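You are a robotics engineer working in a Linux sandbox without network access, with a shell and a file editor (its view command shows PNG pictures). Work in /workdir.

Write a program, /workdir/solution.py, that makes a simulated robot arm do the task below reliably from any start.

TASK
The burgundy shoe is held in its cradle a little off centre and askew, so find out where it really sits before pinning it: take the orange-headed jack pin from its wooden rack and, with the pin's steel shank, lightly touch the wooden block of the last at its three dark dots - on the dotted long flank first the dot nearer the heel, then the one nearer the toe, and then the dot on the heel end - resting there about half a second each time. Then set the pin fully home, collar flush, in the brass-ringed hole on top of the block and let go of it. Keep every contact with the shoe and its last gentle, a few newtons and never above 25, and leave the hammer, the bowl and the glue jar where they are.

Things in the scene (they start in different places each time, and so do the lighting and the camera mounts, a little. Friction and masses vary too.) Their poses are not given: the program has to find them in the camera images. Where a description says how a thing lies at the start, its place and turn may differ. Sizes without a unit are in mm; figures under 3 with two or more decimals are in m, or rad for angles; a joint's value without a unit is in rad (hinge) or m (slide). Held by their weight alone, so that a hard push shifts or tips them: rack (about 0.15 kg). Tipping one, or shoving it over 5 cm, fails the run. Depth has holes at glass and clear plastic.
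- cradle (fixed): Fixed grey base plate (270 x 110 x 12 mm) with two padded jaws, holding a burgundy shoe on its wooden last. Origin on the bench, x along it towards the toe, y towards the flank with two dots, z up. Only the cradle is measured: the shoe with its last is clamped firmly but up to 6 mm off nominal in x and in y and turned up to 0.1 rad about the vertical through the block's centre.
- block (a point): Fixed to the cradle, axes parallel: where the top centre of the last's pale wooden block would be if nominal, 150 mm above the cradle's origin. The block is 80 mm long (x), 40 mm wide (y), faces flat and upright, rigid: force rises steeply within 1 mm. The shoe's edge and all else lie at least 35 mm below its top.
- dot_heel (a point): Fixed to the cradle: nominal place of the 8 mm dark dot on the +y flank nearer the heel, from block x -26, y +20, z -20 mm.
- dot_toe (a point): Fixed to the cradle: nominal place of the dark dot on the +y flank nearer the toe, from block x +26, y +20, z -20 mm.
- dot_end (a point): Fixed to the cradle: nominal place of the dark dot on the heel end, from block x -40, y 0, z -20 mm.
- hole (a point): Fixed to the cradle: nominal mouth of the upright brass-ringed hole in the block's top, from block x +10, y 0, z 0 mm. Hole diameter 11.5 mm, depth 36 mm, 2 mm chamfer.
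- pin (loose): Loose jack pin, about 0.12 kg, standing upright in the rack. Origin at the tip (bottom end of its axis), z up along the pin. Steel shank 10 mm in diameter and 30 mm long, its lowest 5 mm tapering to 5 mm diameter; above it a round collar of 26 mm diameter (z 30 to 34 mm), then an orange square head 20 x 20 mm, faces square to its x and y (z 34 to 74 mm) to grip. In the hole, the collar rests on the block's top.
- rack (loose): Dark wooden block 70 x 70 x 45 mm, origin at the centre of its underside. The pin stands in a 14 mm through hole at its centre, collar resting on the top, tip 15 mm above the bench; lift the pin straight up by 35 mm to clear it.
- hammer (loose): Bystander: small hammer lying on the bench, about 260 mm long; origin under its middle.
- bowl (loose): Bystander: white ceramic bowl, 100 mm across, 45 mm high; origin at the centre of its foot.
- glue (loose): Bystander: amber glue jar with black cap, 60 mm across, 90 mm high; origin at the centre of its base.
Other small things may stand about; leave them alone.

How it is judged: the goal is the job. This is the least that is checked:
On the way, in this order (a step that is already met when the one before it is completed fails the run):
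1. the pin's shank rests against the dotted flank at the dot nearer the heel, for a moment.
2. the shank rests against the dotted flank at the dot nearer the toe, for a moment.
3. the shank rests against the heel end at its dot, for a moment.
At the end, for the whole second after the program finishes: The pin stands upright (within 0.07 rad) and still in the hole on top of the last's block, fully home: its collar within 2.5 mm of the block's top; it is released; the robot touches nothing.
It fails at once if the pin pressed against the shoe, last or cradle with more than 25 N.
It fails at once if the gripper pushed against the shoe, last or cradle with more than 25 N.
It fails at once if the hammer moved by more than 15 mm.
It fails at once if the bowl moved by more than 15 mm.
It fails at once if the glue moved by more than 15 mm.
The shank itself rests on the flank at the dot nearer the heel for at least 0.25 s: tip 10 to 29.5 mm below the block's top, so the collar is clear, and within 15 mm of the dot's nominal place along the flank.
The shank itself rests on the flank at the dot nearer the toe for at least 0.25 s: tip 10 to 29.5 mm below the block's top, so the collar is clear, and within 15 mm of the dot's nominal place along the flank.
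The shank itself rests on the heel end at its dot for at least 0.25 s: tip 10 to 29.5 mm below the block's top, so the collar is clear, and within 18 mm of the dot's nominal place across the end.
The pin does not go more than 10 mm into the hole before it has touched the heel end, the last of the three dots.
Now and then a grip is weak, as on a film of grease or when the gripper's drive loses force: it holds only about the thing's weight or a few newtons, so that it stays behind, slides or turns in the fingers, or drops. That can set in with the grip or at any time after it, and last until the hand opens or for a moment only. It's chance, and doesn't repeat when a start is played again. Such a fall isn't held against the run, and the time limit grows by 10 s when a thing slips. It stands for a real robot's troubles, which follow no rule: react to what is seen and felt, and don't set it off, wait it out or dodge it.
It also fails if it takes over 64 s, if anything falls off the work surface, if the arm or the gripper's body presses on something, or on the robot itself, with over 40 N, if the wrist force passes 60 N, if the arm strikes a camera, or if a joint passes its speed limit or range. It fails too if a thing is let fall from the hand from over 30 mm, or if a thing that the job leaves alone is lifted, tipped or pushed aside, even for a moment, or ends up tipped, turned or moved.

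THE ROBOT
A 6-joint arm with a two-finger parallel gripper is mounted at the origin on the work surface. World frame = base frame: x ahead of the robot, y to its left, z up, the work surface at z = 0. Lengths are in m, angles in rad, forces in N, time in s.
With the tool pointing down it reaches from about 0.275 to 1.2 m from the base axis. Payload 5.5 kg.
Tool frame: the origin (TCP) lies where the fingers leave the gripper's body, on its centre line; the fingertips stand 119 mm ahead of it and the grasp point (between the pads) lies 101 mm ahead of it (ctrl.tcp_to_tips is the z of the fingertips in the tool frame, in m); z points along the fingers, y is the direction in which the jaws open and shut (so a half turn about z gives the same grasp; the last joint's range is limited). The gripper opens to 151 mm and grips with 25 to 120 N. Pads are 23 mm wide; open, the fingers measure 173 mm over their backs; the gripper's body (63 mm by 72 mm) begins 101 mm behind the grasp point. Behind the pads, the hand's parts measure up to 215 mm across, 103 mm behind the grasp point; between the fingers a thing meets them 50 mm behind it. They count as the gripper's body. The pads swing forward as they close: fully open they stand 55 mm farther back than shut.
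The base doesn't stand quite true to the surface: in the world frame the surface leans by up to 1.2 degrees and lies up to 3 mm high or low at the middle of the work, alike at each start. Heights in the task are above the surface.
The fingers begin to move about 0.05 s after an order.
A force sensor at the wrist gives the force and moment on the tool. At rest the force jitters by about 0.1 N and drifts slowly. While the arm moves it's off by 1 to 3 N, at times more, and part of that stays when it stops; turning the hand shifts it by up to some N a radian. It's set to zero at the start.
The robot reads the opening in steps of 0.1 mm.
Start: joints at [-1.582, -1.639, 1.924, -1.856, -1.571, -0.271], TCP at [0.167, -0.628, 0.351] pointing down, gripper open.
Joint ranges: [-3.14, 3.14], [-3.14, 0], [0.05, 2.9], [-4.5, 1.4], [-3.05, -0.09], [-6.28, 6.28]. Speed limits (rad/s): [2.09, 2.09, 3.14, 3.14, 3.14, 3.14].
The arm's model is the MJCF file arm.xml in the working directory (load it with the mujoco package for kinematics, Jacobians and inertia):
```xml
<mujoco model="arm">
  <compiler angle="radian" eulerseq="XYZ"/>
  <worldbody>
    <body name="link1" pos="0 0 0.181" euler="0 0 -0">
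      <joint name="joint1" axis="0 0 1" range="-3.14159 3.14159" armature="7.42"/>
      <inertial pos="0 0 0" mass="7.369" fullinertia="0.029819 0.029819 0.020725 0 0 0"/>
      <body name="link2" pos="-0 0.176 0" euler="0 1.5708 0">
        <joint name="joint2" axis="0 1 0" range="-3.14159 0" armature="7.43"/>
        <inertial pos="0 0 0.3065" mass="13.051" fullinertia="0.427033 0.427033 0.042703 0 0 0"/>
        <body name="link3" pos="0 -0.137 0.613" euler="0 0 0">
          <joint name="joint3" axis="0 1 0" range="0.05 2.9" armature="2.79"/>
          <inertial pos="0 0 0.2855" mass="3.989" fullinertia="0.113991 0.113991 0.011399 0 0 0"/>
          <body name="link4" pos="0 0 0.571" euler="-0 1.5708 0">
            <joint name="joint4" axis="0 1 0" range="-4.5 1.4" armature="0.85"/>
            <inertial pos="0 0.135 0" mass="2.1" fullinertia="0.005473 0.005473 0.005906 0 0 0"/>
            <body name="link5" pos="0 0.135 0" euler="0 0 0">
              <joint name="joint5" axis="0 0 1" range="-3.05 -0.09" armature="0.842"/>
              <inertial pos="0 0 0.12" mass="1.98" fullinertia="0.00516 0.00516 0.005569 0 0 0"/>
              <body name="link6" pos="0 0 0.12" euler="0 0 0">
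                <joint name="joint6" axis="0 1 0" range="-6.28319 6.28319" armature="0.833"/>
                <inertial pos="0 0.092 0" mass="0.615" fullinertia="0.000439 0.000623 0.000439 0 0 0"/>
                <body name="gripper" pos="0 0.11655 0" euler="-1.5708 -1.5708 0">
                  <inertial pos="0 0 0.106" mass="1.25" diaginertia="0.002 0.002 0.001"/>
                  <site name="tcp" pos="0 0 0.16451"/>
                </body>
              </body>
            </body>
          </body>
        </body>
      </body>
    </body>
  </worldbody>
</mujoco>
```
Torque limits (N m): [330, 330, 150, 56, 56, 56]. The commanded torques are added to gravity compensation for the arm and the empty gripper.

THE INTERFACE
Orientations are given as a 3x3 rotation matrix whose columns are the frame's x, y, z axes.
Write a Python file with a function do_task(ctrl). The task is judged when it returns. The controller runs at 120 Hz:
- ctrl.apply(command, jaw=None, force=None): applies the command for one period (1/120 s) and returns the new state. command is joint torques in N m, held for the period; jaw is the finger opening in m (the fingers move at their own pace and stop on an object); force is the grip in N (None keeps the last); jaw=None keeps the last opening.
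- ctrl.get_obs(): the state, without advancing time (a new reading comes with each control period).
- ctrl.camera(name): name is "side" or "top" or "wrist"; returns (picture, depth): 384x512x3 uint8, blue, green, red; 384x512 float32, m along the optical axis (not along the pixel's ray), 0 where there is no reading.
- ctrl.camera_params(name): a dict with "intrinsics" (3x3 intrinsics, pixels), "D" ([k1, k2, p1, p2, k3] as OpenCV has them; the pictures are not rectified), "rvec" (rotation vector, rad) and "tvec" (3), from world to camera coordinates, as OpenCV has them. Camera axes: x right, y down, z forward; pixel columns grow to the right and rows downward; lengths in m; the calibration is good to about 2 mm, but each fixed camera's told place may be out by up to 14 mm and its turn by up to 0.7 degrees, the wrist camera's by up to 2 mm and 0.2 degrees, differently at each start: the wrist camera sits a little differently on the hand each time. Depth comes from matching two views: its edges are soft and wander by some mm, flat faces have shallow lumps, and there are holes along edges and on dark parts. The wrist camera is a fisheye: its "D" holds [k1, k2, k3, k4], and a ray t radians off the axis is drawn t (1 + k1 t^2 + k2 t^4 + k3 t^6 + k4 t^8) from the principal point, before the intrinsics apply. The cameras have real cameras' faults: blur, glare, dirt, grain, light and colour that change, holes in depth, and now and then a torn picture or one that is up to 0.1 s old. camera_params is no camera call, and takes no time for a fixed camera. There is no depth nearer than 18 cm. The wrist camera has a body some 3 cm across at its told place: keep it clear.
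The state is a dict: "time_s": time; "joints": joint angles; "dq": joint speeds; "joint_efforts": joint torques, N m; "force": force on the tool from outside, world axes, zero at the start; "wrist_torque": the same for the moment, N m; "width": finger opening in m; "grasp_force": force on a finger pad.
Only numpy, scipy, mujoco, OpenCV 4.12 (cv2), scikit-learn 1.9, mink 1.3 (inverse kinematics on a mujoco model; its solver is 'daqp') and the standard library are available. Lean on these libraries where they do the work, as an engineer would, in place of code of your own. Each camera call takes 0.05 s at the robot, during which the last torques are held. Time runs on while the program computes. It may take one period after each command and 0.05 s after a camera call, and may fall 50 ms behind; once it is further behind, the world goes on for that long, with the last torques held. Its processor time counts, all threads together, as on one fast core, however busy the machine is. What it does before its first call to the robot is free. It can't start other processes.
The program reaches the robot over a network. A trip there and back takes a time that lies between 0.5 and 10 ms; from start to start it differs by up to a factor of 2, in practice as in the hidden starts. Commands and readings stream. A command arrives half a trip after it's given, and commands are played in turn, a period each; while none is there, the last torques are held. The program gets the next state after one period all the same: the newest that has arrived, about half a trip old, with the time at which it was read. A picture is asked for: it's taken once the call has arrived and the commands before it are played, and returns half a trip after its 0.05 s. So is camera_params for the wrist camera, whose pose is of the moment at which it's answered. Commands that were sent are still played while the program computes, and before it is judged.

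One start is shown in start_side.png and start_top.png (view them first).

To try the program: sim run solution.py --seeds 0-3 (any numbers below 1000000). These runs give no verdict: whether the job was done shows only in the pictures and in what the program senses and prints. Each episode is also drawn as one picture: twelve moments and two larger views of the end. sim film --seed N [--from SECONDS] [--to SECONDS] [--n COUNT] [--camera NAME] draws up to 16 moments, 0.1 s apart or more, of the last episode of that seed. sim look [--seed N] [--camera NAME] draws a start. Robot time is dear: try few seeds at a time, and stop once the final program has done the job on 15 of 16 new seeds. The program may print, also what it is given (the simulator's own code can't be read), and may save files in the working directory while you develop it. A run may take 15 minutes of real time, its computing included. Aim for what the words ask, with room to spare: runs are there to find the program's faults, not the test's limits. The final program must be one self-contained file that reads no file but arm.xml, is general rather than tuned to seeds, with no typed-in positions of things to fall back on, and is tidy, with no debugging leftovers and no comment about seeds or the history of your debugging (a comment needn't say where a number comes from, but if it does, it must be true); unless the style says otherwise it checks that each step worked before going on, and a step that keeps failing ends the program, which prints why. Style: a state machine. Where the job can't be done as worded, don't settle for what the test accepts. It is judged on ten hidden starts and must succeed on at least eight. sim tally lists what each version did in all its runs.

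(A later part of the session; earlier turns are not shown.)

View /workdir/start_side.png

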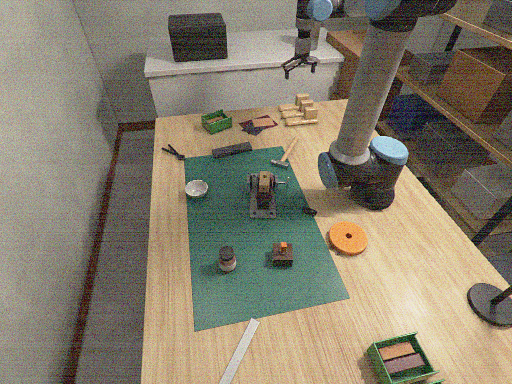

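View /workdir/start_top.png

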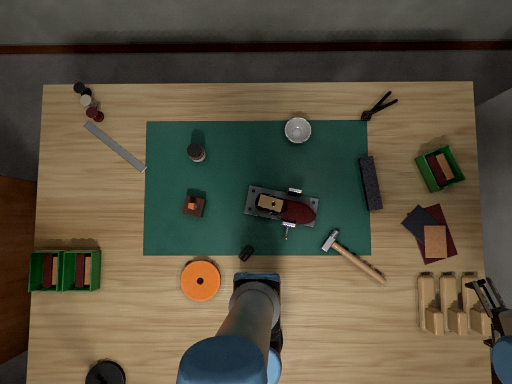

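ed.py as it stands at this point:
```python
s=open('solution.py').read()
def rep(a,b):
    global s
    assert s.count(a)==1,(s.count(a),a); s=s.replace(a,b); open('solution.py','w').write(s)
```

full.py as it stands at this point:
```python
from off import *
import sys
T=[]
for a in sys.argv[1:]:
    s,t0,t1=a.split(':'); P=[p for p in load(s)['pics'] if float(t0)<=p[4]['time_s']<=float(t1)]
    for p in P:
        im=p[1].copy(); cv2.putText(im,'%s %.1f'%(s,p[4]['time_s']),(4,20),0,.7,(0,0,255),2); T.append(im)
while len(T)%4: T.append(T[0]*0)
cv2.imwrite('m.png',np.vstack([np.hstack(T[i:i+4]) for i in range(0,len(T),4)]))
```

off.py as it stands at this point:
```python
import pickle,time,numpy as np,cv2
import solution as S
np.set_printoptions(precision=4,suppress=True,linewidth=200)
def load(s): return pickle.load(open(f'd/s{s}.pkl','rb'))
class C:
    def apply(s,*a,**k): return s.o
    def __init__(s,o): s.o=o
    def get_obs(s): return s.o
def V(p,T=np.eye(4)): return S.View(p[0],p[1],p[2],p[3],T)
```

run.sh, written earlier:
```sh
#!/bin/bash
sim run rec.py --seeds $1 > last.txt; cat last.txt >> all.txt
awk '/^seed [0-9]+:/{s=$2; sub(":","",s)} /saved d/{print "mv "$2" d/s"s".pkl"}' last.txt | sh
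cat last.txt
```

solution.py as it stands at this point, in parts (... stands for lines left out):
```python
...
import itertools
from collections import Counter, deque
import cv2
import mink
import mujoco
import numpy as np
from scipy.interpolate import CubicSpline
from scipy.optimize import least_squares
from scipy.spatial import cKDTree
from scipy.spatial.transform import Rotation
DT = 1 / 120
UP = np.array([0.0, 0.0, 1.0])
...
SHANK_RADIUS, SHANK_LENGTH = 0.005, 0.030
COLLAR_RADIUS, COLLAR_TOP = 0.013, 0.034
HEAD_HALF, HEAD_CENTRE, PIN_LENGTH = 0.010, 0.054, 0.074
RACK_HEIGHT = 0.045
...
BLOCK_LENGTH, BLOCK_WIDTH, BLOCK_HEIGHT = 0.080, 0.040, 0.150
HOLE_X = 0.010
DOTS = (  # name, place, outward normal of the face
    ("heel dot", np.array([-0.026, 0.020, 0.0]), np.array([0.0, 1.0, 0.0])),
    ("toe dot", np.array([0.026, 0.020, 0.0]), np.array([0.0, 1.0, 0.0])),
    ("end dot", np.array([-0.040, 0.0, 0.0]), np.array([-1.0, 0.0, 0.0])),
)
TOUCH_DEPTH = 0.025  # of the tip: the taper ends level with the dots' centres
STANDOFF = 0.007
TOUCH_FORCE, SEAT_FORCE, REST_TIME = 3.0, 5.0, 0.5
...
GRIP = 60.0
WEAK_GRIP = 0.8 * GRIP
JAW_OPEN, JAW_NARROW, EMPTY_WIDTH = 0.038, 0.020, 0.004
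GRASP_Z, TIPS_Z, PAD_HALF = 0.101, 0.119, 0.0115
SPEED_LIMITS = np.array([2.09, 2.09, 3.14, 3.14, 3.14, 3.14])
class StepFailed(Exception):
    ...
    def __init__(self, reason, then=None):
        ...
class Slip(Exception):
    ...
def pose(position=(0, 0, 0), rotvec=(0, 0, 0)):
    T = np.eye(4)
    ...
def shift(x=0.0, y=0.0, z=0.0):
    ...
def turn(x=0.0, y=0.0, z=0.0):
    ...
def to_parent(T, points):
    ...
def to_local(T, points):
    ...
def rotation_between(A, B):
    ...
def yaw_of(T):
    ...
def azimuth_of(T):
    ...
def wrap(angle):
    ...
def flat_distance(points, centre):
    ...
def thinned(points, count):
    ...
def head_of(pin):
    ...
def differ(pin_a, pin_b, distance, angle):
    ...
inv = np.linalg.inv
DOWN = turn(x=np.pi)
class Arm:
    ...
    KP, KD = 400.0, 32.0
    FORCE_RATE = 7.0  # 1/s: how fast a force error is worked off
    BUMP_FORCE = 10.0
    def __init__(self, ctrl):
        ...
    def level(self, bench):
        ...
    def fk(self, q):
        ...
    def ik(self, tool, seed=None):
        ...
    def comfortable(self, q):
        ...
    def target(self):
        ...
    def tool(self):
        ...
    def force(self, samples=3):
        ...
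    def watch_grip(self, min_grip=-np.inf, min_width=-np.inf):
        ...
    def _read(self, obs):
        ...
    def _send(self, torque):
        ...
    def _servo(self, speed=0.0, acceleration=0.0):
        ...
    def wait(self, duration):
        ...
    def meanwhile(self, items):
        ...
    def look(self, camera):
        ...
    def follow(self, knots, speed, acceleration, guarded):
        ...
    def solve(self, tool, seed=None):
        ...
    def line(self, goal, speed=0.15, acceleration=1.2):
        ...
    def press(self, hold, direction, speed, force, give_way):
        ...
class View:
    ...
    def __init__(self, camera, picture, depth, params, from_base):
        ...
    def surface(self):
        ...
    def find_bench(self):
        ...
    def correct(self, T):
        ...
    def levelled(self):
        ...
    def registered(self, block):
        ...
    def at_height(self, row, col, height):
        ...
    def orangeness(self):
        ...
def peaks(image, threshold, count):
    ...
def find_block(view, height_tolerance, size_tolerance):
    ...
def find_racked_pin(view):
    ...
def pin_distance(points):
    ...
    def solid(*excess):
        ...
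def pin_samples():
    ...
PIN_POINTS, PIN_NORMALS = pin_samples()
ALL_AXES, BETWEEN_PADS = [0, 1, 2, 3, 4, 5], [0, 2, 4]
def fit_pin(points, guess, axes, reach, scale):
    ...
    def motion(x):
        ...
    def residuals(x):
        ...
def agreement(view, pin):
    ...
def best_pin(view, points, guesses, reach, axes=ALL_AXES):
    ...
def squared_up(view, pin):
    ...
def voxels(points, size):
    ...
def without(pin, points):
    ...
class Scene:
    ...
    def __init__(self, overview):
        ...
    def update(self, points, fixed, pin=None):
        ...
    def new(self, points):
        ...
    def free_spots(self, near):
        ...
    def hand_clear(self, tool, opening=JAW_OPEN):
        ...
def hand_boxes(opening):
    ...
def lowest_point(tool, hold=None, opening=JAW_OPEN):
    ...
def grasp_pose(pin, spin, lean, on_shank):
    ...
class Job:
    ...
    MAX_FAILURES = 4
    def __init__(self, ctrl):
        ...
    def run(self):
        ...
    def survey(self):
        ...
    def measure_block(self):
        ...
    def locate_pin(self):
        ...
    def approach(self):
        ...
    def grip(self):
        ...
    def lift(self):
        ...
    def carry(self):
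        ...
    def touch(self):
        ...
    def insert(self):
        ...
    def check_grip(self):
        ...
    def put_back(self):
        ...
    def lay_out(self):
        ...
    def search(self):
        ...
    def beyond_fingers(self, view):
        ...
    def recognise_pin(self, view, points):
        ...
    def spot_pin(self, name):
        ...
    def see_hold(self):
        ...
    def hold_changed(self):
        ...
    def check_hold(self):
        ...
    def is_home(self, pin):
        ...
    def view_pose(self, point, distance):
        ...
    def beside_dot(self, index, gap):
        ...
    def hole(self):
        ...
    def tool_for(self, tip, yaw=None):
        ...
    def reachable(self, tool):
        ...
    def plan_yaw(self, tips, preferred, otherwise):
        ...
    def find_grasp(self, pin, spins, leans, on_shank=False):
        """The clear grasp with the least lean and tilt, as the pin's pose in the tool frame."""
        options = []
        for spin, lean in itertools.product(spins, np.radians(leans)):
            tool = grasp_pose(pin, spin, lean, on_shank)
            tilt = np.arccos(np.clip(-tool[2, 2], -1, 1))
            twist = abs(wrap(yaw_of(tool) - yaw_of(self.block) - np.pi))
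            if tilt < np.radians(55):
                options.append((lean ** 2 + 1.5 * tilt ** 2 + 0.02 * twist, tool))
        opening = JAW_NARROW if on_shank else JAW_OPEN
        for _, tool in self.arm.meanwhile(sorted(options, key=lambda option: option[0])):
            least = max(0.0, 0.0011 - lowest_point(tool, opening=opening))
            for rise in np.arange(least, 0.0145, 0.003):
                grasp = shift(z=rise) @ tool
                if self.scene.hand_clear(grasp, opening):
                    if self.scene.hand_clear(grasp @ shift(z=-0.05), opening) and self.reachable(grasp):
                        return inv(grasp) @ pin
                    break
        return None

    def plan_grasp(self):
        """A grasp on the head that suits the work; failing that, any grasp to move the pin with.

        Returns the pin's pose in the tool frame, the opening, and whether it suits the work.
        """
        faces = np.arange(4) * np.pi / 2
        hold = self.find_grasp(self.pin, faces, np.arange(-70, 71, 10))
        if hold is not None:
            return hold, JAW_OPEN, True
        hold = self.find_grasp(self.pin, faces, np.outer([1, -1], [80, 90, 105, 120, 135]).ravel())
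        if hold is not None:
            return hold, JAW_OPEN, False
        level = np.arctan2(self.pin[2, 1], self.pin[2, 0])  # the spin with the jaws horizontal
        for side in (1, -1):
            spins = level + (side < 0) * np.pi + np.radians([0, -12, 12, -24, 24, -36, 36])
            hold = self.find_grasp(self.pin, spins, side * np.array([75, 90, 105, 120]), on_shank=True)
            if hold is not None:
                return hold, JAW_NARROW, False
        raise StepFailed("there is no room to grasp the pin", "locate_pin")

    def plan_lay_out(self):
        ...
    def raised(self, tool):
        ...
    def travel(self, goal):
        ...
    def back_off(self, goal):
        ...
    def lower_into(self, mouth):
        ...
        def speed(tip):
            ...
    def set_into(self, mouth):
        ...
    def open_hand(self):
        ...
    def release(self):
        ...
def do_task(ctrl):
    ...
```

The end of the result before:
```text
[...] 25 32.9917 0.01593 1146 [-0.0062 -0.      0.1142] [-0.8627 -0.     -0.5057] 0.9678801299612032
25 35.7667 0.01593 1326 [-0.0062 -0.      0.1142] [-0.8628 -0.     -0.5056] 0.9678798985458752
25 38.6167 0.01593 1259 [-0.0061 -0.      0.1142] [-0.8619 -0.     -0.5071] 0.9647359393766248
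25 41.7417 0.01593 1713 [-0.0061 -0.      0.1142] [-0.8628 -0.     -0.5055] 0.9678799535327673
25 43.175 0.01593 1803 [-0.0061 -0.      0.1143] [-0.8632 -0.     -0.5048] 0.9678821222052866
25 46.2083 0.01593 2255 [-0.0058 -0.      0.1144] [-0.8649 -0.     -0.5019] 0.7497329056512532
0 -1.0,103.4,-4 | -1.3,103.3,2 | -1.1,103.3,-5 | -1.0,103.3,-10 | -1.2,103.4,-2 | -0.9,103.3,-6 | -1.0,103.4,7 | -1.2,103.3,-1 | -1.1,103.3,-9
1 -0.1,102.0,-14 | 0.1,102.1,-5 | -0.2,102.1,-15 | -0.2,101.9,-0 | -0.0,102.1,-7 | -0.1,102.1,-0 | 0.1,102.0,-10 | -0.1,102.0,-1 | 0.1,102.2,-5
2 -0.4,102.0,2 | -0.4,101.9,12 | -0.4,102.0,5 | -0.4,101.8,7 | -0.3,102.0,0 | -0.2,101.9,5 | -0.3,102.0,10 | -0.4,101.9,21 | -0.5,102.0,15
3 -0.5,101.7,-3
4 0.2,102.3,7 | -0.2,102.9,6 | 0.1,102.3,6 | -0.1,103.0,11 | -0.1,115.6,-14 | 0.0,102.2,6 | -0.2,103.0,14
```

```bash
cd /workdir; cat t3.py > t5.py; cat >> t5.py <<'E'
pin=job.pin; level=np.arctan2(pin[2,1],pin[2,0])
for ob in (0,-30,30,-50,50):
  for sp in (0,-12,12,-24,24,-36,36):
    for lean in (90,110):
        tool=S.grasp_pose(pin,level+np.radians(sp),np.radians(lean),True)@S.turn(z=np.radians(ob)); r=max(0,.0011-S.lowest_point(tool,opening=.02))+.002; tool=S.shift(z=r)@tool
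        L=S.to_local(tool,job.scene.obstacles); n=[int((abs(L-c)<h).all(1).sum()) for c,h in S.hand_boxes(.02)]
        if sum(n)<60: print(ob,sp,lean,round(r,4),n)
E
python t5.py 21
```

```text
0.03860211372375488
0.014497518539428711
[ 0.5413 -0.053   0.0183]
0.7706749439239502 (array([ 0.0556,  0.0765, -0.1388]), array([ 0.2632, -0.9621, -0.0707]), array([-0.9971, -0.0265]), np.float64(1.0))
there is no room to grasp the pin
0 -36 90 0.0196 [0, 0, 0, 0, 0, 0]
-30 -24 90 0.0178 [0, 18, 0, 0, 0, 0]
-30 -36 90 0.0206 [0, 1, 0, 0, 0, 0]
-30 -36 110 0.0199 [6, 0, 1, 0, 0, 0]
30 -36 90 0.0207 [0, 2, 8, 3, 0, 0]
-50 -24 90 0.0165 [6, 15, 0, 0, 0, 0]
-50 -24 110 0.0185 [16, 0, 39, 0, 0, 0]
-50 -36 90 0.019 [0, 1, 0, 0, 0, 0]
-50 -36 110 0.0208 [3, 0, 0, 0, 0, 0]
50 -36 90 0.0203 [0, 0, 0, 11, 0, 0]
```

```bash
cd /workdir; python - <<'E'
from ed import rep
rep("                grasp = shift(z=rise) @ tool\n","                grasp = shift(*(rise * upward)) @ tool\n")
rep("            least = max(0.0, 0.0011","            upward = (UP - tool[2, 1] * tool[:3, 1]) / (1 - tool[2, 1] ** 2)  # keeps the pin centred\n            least = max(0.0, 0.0011")
rep("[0, -12, 12, -24, 24, -36, 36]","[0, -10, 10, -20, 20]")
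E
echo drop 1.7 2.6 > inject; ./run.sh 26-29 | grep -v drawn;  echo slide 1.0 13 > inject; ./run.sh 30-33 | grep -v drawn; echo weak 1.0 13 > inject; ./run.sh 34-36 | grep -v drawn
```

```text
seed 26: ran (71.8 s, 0.21 s of it while the program computed)
  peaks (forces smoothed over 0.04 s; joint_speed as a share of its limit): {'wrist_N': 21.68, 'joint_speed': 0.65}
  printed:
       INJECT drop at 8.7
      9.0 s  carry: the grip gave way
     29.5 s  lift: the pin did not come along firmly (grip 0 N)
     30.0 s  approach: the pin looks different from close by
     54.5 s  touched the heel dot with 2.9 N, -1.9 mm from where it was seen
     57.5 s  touched the toe dot with 2.9 N, -1.3 mm from where it was seen
     60.8 s  touched the end dot with 2.8 N, +2.4 mm from where it was seen
     70.1 s  the pin is home
    saved d/r1160371.pkl
seed 27: ran (36.84 s, 0.05 s of it while the program computed)
  peaks (forces smoothed over 0.04 s; joint_speed as a share of its limit): {'wrist_N': 8.52, 'joint_speed': 0.65}
  printed:
       INJECT drop at 8.0
      8.4 s  carry: the grip gave way
     22.0 s  touched the heel dot with 2.9 N, -3.2 mm from where it was seen
     25.2 s  touched the toe dot with 2.9 N, -2.8 mm from where it was seen
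     28.2 s  touched the end dot with 2.9 N, +1.2 mm from where it was seen
     35.3 s  the pin is home
    saved d/r11047238.pkl
seed 28: ran (36.95 s, 0.1 s of it while the program computed)
  peaks (forces smoothed over 0.04 s; joint_speed as a share of its limit): {'wrist_N': 8.16, 'joint_speed': 0.65}
  printed:
       INJECT drop at 8.2
      8.5 s  carry: the grip gave way
     21.3 s  touched the heel dot with 2.8 N, -0.8 mm from where it was seen
     24.2 s  touched the toe dot with 2.9 N, -0.9 mm from where it was seen
     27.5 s  touched the end dot with 2.8 N, -0.7 mm from where it was seen
     35.4 s  the pin is home
    saved d/r3385292.pkl
seed 29: ran (19.5 s)
  peaks (forces smoothed over 0.04 s; joint_speed as a share of its limit): {'wrist_N': 8.88, 'joint_speed': 0.65}
  printed:
       INJECT drop at 8.6
      8.7 s  carry: the pin has slipped in the fingers
     13.4 s  approach: there is no room to grasp the pin
     14.9 s  approach: there is no room to grasp the pin
     16.5 s  approach: there is no room to grasp the pin
     18.0 s  approach: there is no room to grasp the pin
    giving up: 'approach' keeps failing (there is no room to grasp the pin)
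    saved d/r340045.pkl
4 run
seed 30: ran (41.25 s, 0.07 s of it while the program computed)
  peaks (forces smoothed over 0.04 s; joint_speed as a share of its limit): {'wrist_N': 8.26, 'joint_speed': 0.65}
  printed:
     12.0 s  touched the heel dot with 2.9 N, -1.4 mm from where it was seen
     14.9 s  touched the toe dot with 2.8 N, -1.2 mm from where it was seen
       INJECT slide at 16.7
     17.1 s  touch: the grip gave way
     18.5 s  carry: the pin has slipped in the fingers
     33.2 s  touched the end dot with 2.8 N, +0.6 mm from where it was seen
     39.7 s  the pin is home
    saved d/r256563.pkl
seed 31: ran (30.99 s, 0.16 s of it while the program computed)
  peaks (forces smoothed over 0.04 s; joint_speed as a share of its limit): {'wrist_N': 10.49, 'joint_speed': 0.65}
  printed:
      8.2 s  lift: the pin did not come along firmly (grip 10 N)
       INJECT slide at 11.2
     11.6 s  carry: the grip gave way
     16.6 s  touched the heel dot with 2.8 N, -3.1 mm from where it was seen
     19.8 s  touched the toe dot with 2.9 N, -2.9 mm from where it was seen
     22.9 s  touched the end dot with 2.8 N, +0.8 mm from where it was seen
     29.4 s  the pin is home
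    saved d/r13325048.pkl
seed 32: ran (29.52 s, 0.09 s of it while the program computed)
  peaks (forces smoothed over 0.04 s; joint_speed as a share of its limit): {'wrist_N': 8.56, 'joint_speed': 0.65}
  printed:
     11.9 s  touched the heel dot with 2.8 N, -1.3 mm from where it was seen
       INJECT slide at 14.6
     14.9 s  touch: the pin has slipped in the fingers
     18.5 s  touched the toe dot with 2.9 N, -0.3 mm from where it was seen
     21.6 s  touched the end dot with 2.7 N, +1.5 mm from where it was seen
     27.9 s  the pin is home
    saved d/r4782406.pkl
seed 33: ran (49.04 s, 0.23 s of it while the program computed)
  peaks (forces smoothed over 0.04 s; joint_speed as a share of its limit): {'wrist_N': 12.91, 'joint_speed': 0.65}
  printed:
     12.1 s  touched the heel dot with 2.9 N, -1.7 mm from where it was seen
     15.2 s  touched the toe dot with 2.9 N, -2.0 mm from where it was seen
     18.4 s  touched the end dot with 2.9 N, +0.0 mm from where it was seen
       INJECT slide at 18.9
     19.1 s  insert: the grip gave way
     47.4 s  the pin is home
    saved d/r8164280.pkl
4 run
seed 34: ran (36.38 s, 0.12 s of it while the program computed)
  peaks (forces smoothed over 0.04 s; joint_speed as a share of its limit): {'wrist_N': 8.43, 'joint_speed': 0.65}
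  printed:
     11.5 s  touched the heel dot with 2.8 N, +0.0 mm from where it was seen
     14.4 s  touched the toe dot with 2.9 N, -1.0 mm from where it was seen
       INJECT weak at 14.5
     14.7 s  touch: the grip gave way
     28.4 s  touched the end dot with 2.8 N, -0.2 mm from where it was seen
     34.8 s  the pin is home
    saved d/r12167709.pkl
seed 35: ran (39.38 s, 0.07 s of it while the program computed)
  peaks (forces smoothed over 0.04 s; joint_speed as a share of its limit): {'wrist_N': 7.72, 'joint_speed': 0.65}
  printed:
     12.2 s  touched the heel dot with 2.8 N, -1.3 mm from where it was seen
     15.3 s  touched the toe dot with 2.9 N, -1.6 mm from where it was seen
       INJECT weak at 17.2
     17.5 s  touch: the grip gave way
     31.4 s  touched the end dot with 2.8 N, +0.5 mm from where it was seen
     37.8 s  the pin is home
    saved d/r8095647.pkl
seed 36: ran (40.33 s, 0.07 s of it while the program computed)
  peaks (forces smoothed over 0.04 s; joint_speed as a share of its limit): {'wrist_N': 8.04, 'joint_speed': 0.65}
  printed:
       INJECT weak at 11.6
     11.8 s  touch: the grip gave way
     26.0 s  touched the heel dot with 2.8 N, -2.2 mm from where it was seen
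     29.1 s  touched the toe dot with 2.9 N, -2.2 mm from where it was seen
     32.3 s  touched the end dot with 2.8 N, -0.0 mm from where it was seen
     38.7 s  the pin is home
    saved d/r3943122.pkl
3 run
```

```bash
cd /workdir; python full.py 26:10:50 29:10:13 33:19:37; python t3.py 29 | tail -3; python - <<'E'
from off import *
for s,a,b in ((26,27,30),):
    o=load(s); arm=S.Job(C(o['pics'][0][4])).arm; arm.level(V(o['pics'][2]).find_bench())
    for ob,t,j in o['log'][::7]:
        if a<ob['time_s']<b: print(round(ob['time_s'],2),(S.to_parent(arm.fk(ob['joints']),.101*S.UP)*1e3).round(1),ob['force'].round(1),round(ob['width'],4),round(ob['grasp_force']))
for s in (26,33):
    L=load(s)['log']; F=np.array([np.linalg.norm(l[0]['force']) for l in L]); print(s,[(round(L[i][0]['time_s'],2),round(F[i])) for i in np.flatnonzero(F>10)][:40])
E
```

View /workdir/m.png

```text
[ 0.6602 -0.171   0.0163]
0.7471802234649658 (array([ 0.0001,  0.15  , -0.1382]), array([-0.0101, -0.9983, -0.0582]), array([-0.9983, -0.0009]), np.float64(0.9876625432513952))
there is no room to grasp the pin
27.03 [535.3   5.1  64.3] [-0.4  0.   0.7] 0.0379 0
27.09 [535.1   6.3  61.7] [-0.4 -0.2  0.7] 0.0379 0
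27.15 [534.7   8.1  57.5] [-0.1 -0.2  0.9] 0.0379 0
27.21 [534.4  10.5  52.1] [ 0.2 -0.3  1.4] 0.0379 0
27.27 [533.9  13.2  45.9] [-0.1  0.3  0.1] 0.0379 0
27.32 [533.5  15.9  39.5] [-0.1  0.8  0.4] 0.0379 0
27.38 [533.1  18.4  33.7] [-0.2  0.3 -0.3] 0.0379 0
27.44 [532.8  20.4  29.1] [-0.5  0.5 -0.7] 0.0379 0
27.5 [532.6  21.8  26.1] [-0.1  0.8 -0.9] 0.0379 0
27.56 [532.5  22.4  24.6] [-0.2  0.6 -0.5] 0.0379 0
27.62 [532.5  22.5  24.2] [-0.2  0.2 -0.1] 0.0379 0
27.68 [532.5  22.5  24.2] [-0.2  0.4  0.1] 0.0379 0
27.73 [532.5  22.6  24.2] [-0.1  0.3 -0. ] 0.0365 0
27.79 [532.5  22.6  24.2] [-0.2  0.5  0.1] 0.0277 0
27.85 [532.5  22.6  24.2] [-2.8  0.6 13.9] 0.0186 20
27.91 [533.   22.5  24.9] [-0.2 -0.1  1.9] 0.0155 61
27.97 [533.1  22.5  24.8] [-1.2 -0.5  6.3] 0.0155 61
28.02 [533.1  22.5  24.8] [-1.2 -0.5  6.3] 0.0155 62
28.08 [533.   22.5  25.3] [ 0.4  0.2 -3. ] 0.0155 60
28.14 [532.6  22.6  29.1] [ 0.2  0.5 -2.4] 0.0186 18
28.2 [532.5  22.6  34.7] [0.  0.7 0.6] 0.0186 15
28.26 [532.5  22.5  37.9] [-0.1  0.2  1.2] 0.0182 10
28.32 [532.4  22.5  37.9] [-0.7  0.6  0.8] 0.0159 17
28.38 [532.9  22.6  38.4] [ 1.  -1.9 19.1] 0.0095 15
28.48 [536.9  22.4  41.1] [ 2.1 -0.1  2.1] 0.0 0
28.54 [534.8  22.5  39.7] [-0.3  0.2  0.4] -0.0 0
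28.6 [533.9  22.6  39. ] [1.7 0.5 7. ] -0.0 4
28.66 [534.1  22.6  39.2] [3.3 0.9 4.8] 0.0015 2
28.72 [534.   22.6  39.1] [1.5 0.4 3. ] 0.0103 1
28.77 [533.6  22.6  38.8] [0.7 0.4 1.3] 0.0196 1
28.83 [533.1  22.6  38.5] [ 0.  0. -0.] 0.029 0
28.89 [532.7  22.6  38.3] [-0.   0.3  0.1] 0.0373 0
28.95 [532.5  22.3  38.8] [-0.2  0.9 -1.7] 0.0379 0
29.01 [532.8  20.8  42.3] [-0.2  1.4 -2.1] 0.0379 0
29.07 [533.3  17.8  49.1] [-0.3  1.1 -2. ] 0.0379 0
29.12 [534.   13.7  58.5] [ 0.   0.1 -1.1] 0.0379 0
29.18 [534.7   9.1  69.1] [ 0.4  0.1 -0.2] 0.0379 0
29.24 [535.4   4.8  79.1] [-0.  -0.7  1.3] 0.0379 0
29.3 [536.    1.4  86.9] [-0.2 -0.8  1.7] 0.0379 0
29.36 [536.2  -0.6  91.4] [-0.1 -0.6  1.7] 0.0379 0
29.42 [536.3  -1.2  92.9] [-0.4 -0.3  0.9] 0.0379 0
29.48 [536.2  -1.2  92.9] [-0.4  0.3 -0.2] 0.0379 0
29.53 [536.2  -1.3  93. ] [-0.3  0.3 -0.1] 0.0379 0
29.59 [536.3  -1.3  92.5] [-0.3  0.2  2.2] 0.0379 0
29.65 [536.3  -1.3  88.3] [ 0.3 -0.1  1. ] 0.0379 0
29.71 [536.2  -1.2  82.5] [-0.   0.4 -1.3] 0.0379 0
29.77 [536.2  -1.2  79.3] [-0.3  0.4 -2.2] 0.0379 0
29.82 [536.3  -1.3  79.3] [-0.4  0.3  0.2] 0.0379 0
29.88 [536.3  -1.3  79.3] [-0.3  0.2  0.2] 0.0379 0
29.99 [536.2  -1.3  79.2] [-0.3  0.3 -0. ] 0.0379 0
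26 [(6.89, 27), (6.9, 19), (17.23, 14), (17.24, 16), (17.25, 15), (27.85, 14), (27.86, 21), (27.87, 22), (27.88, 21), (28.37, 21), (28.38, 19), (28.38, 31), (28.39, 34), (28.4, 35), (28.41, 25), (28.42, 10), (34.67, 13), (34.67, 17), (34.68, 19), (34.69, 20), (46.2, 14), (46.21, 19), (46.22, 21), (46.23, 20)]
33 [(6.58, 25), (6.59, 17), (25.57, 13), (25.58, 21), (25.59, 25), (25.6, 22), (37.7, 10), (37.71, 15), (37.72, 17), (37.73, 16)]
```

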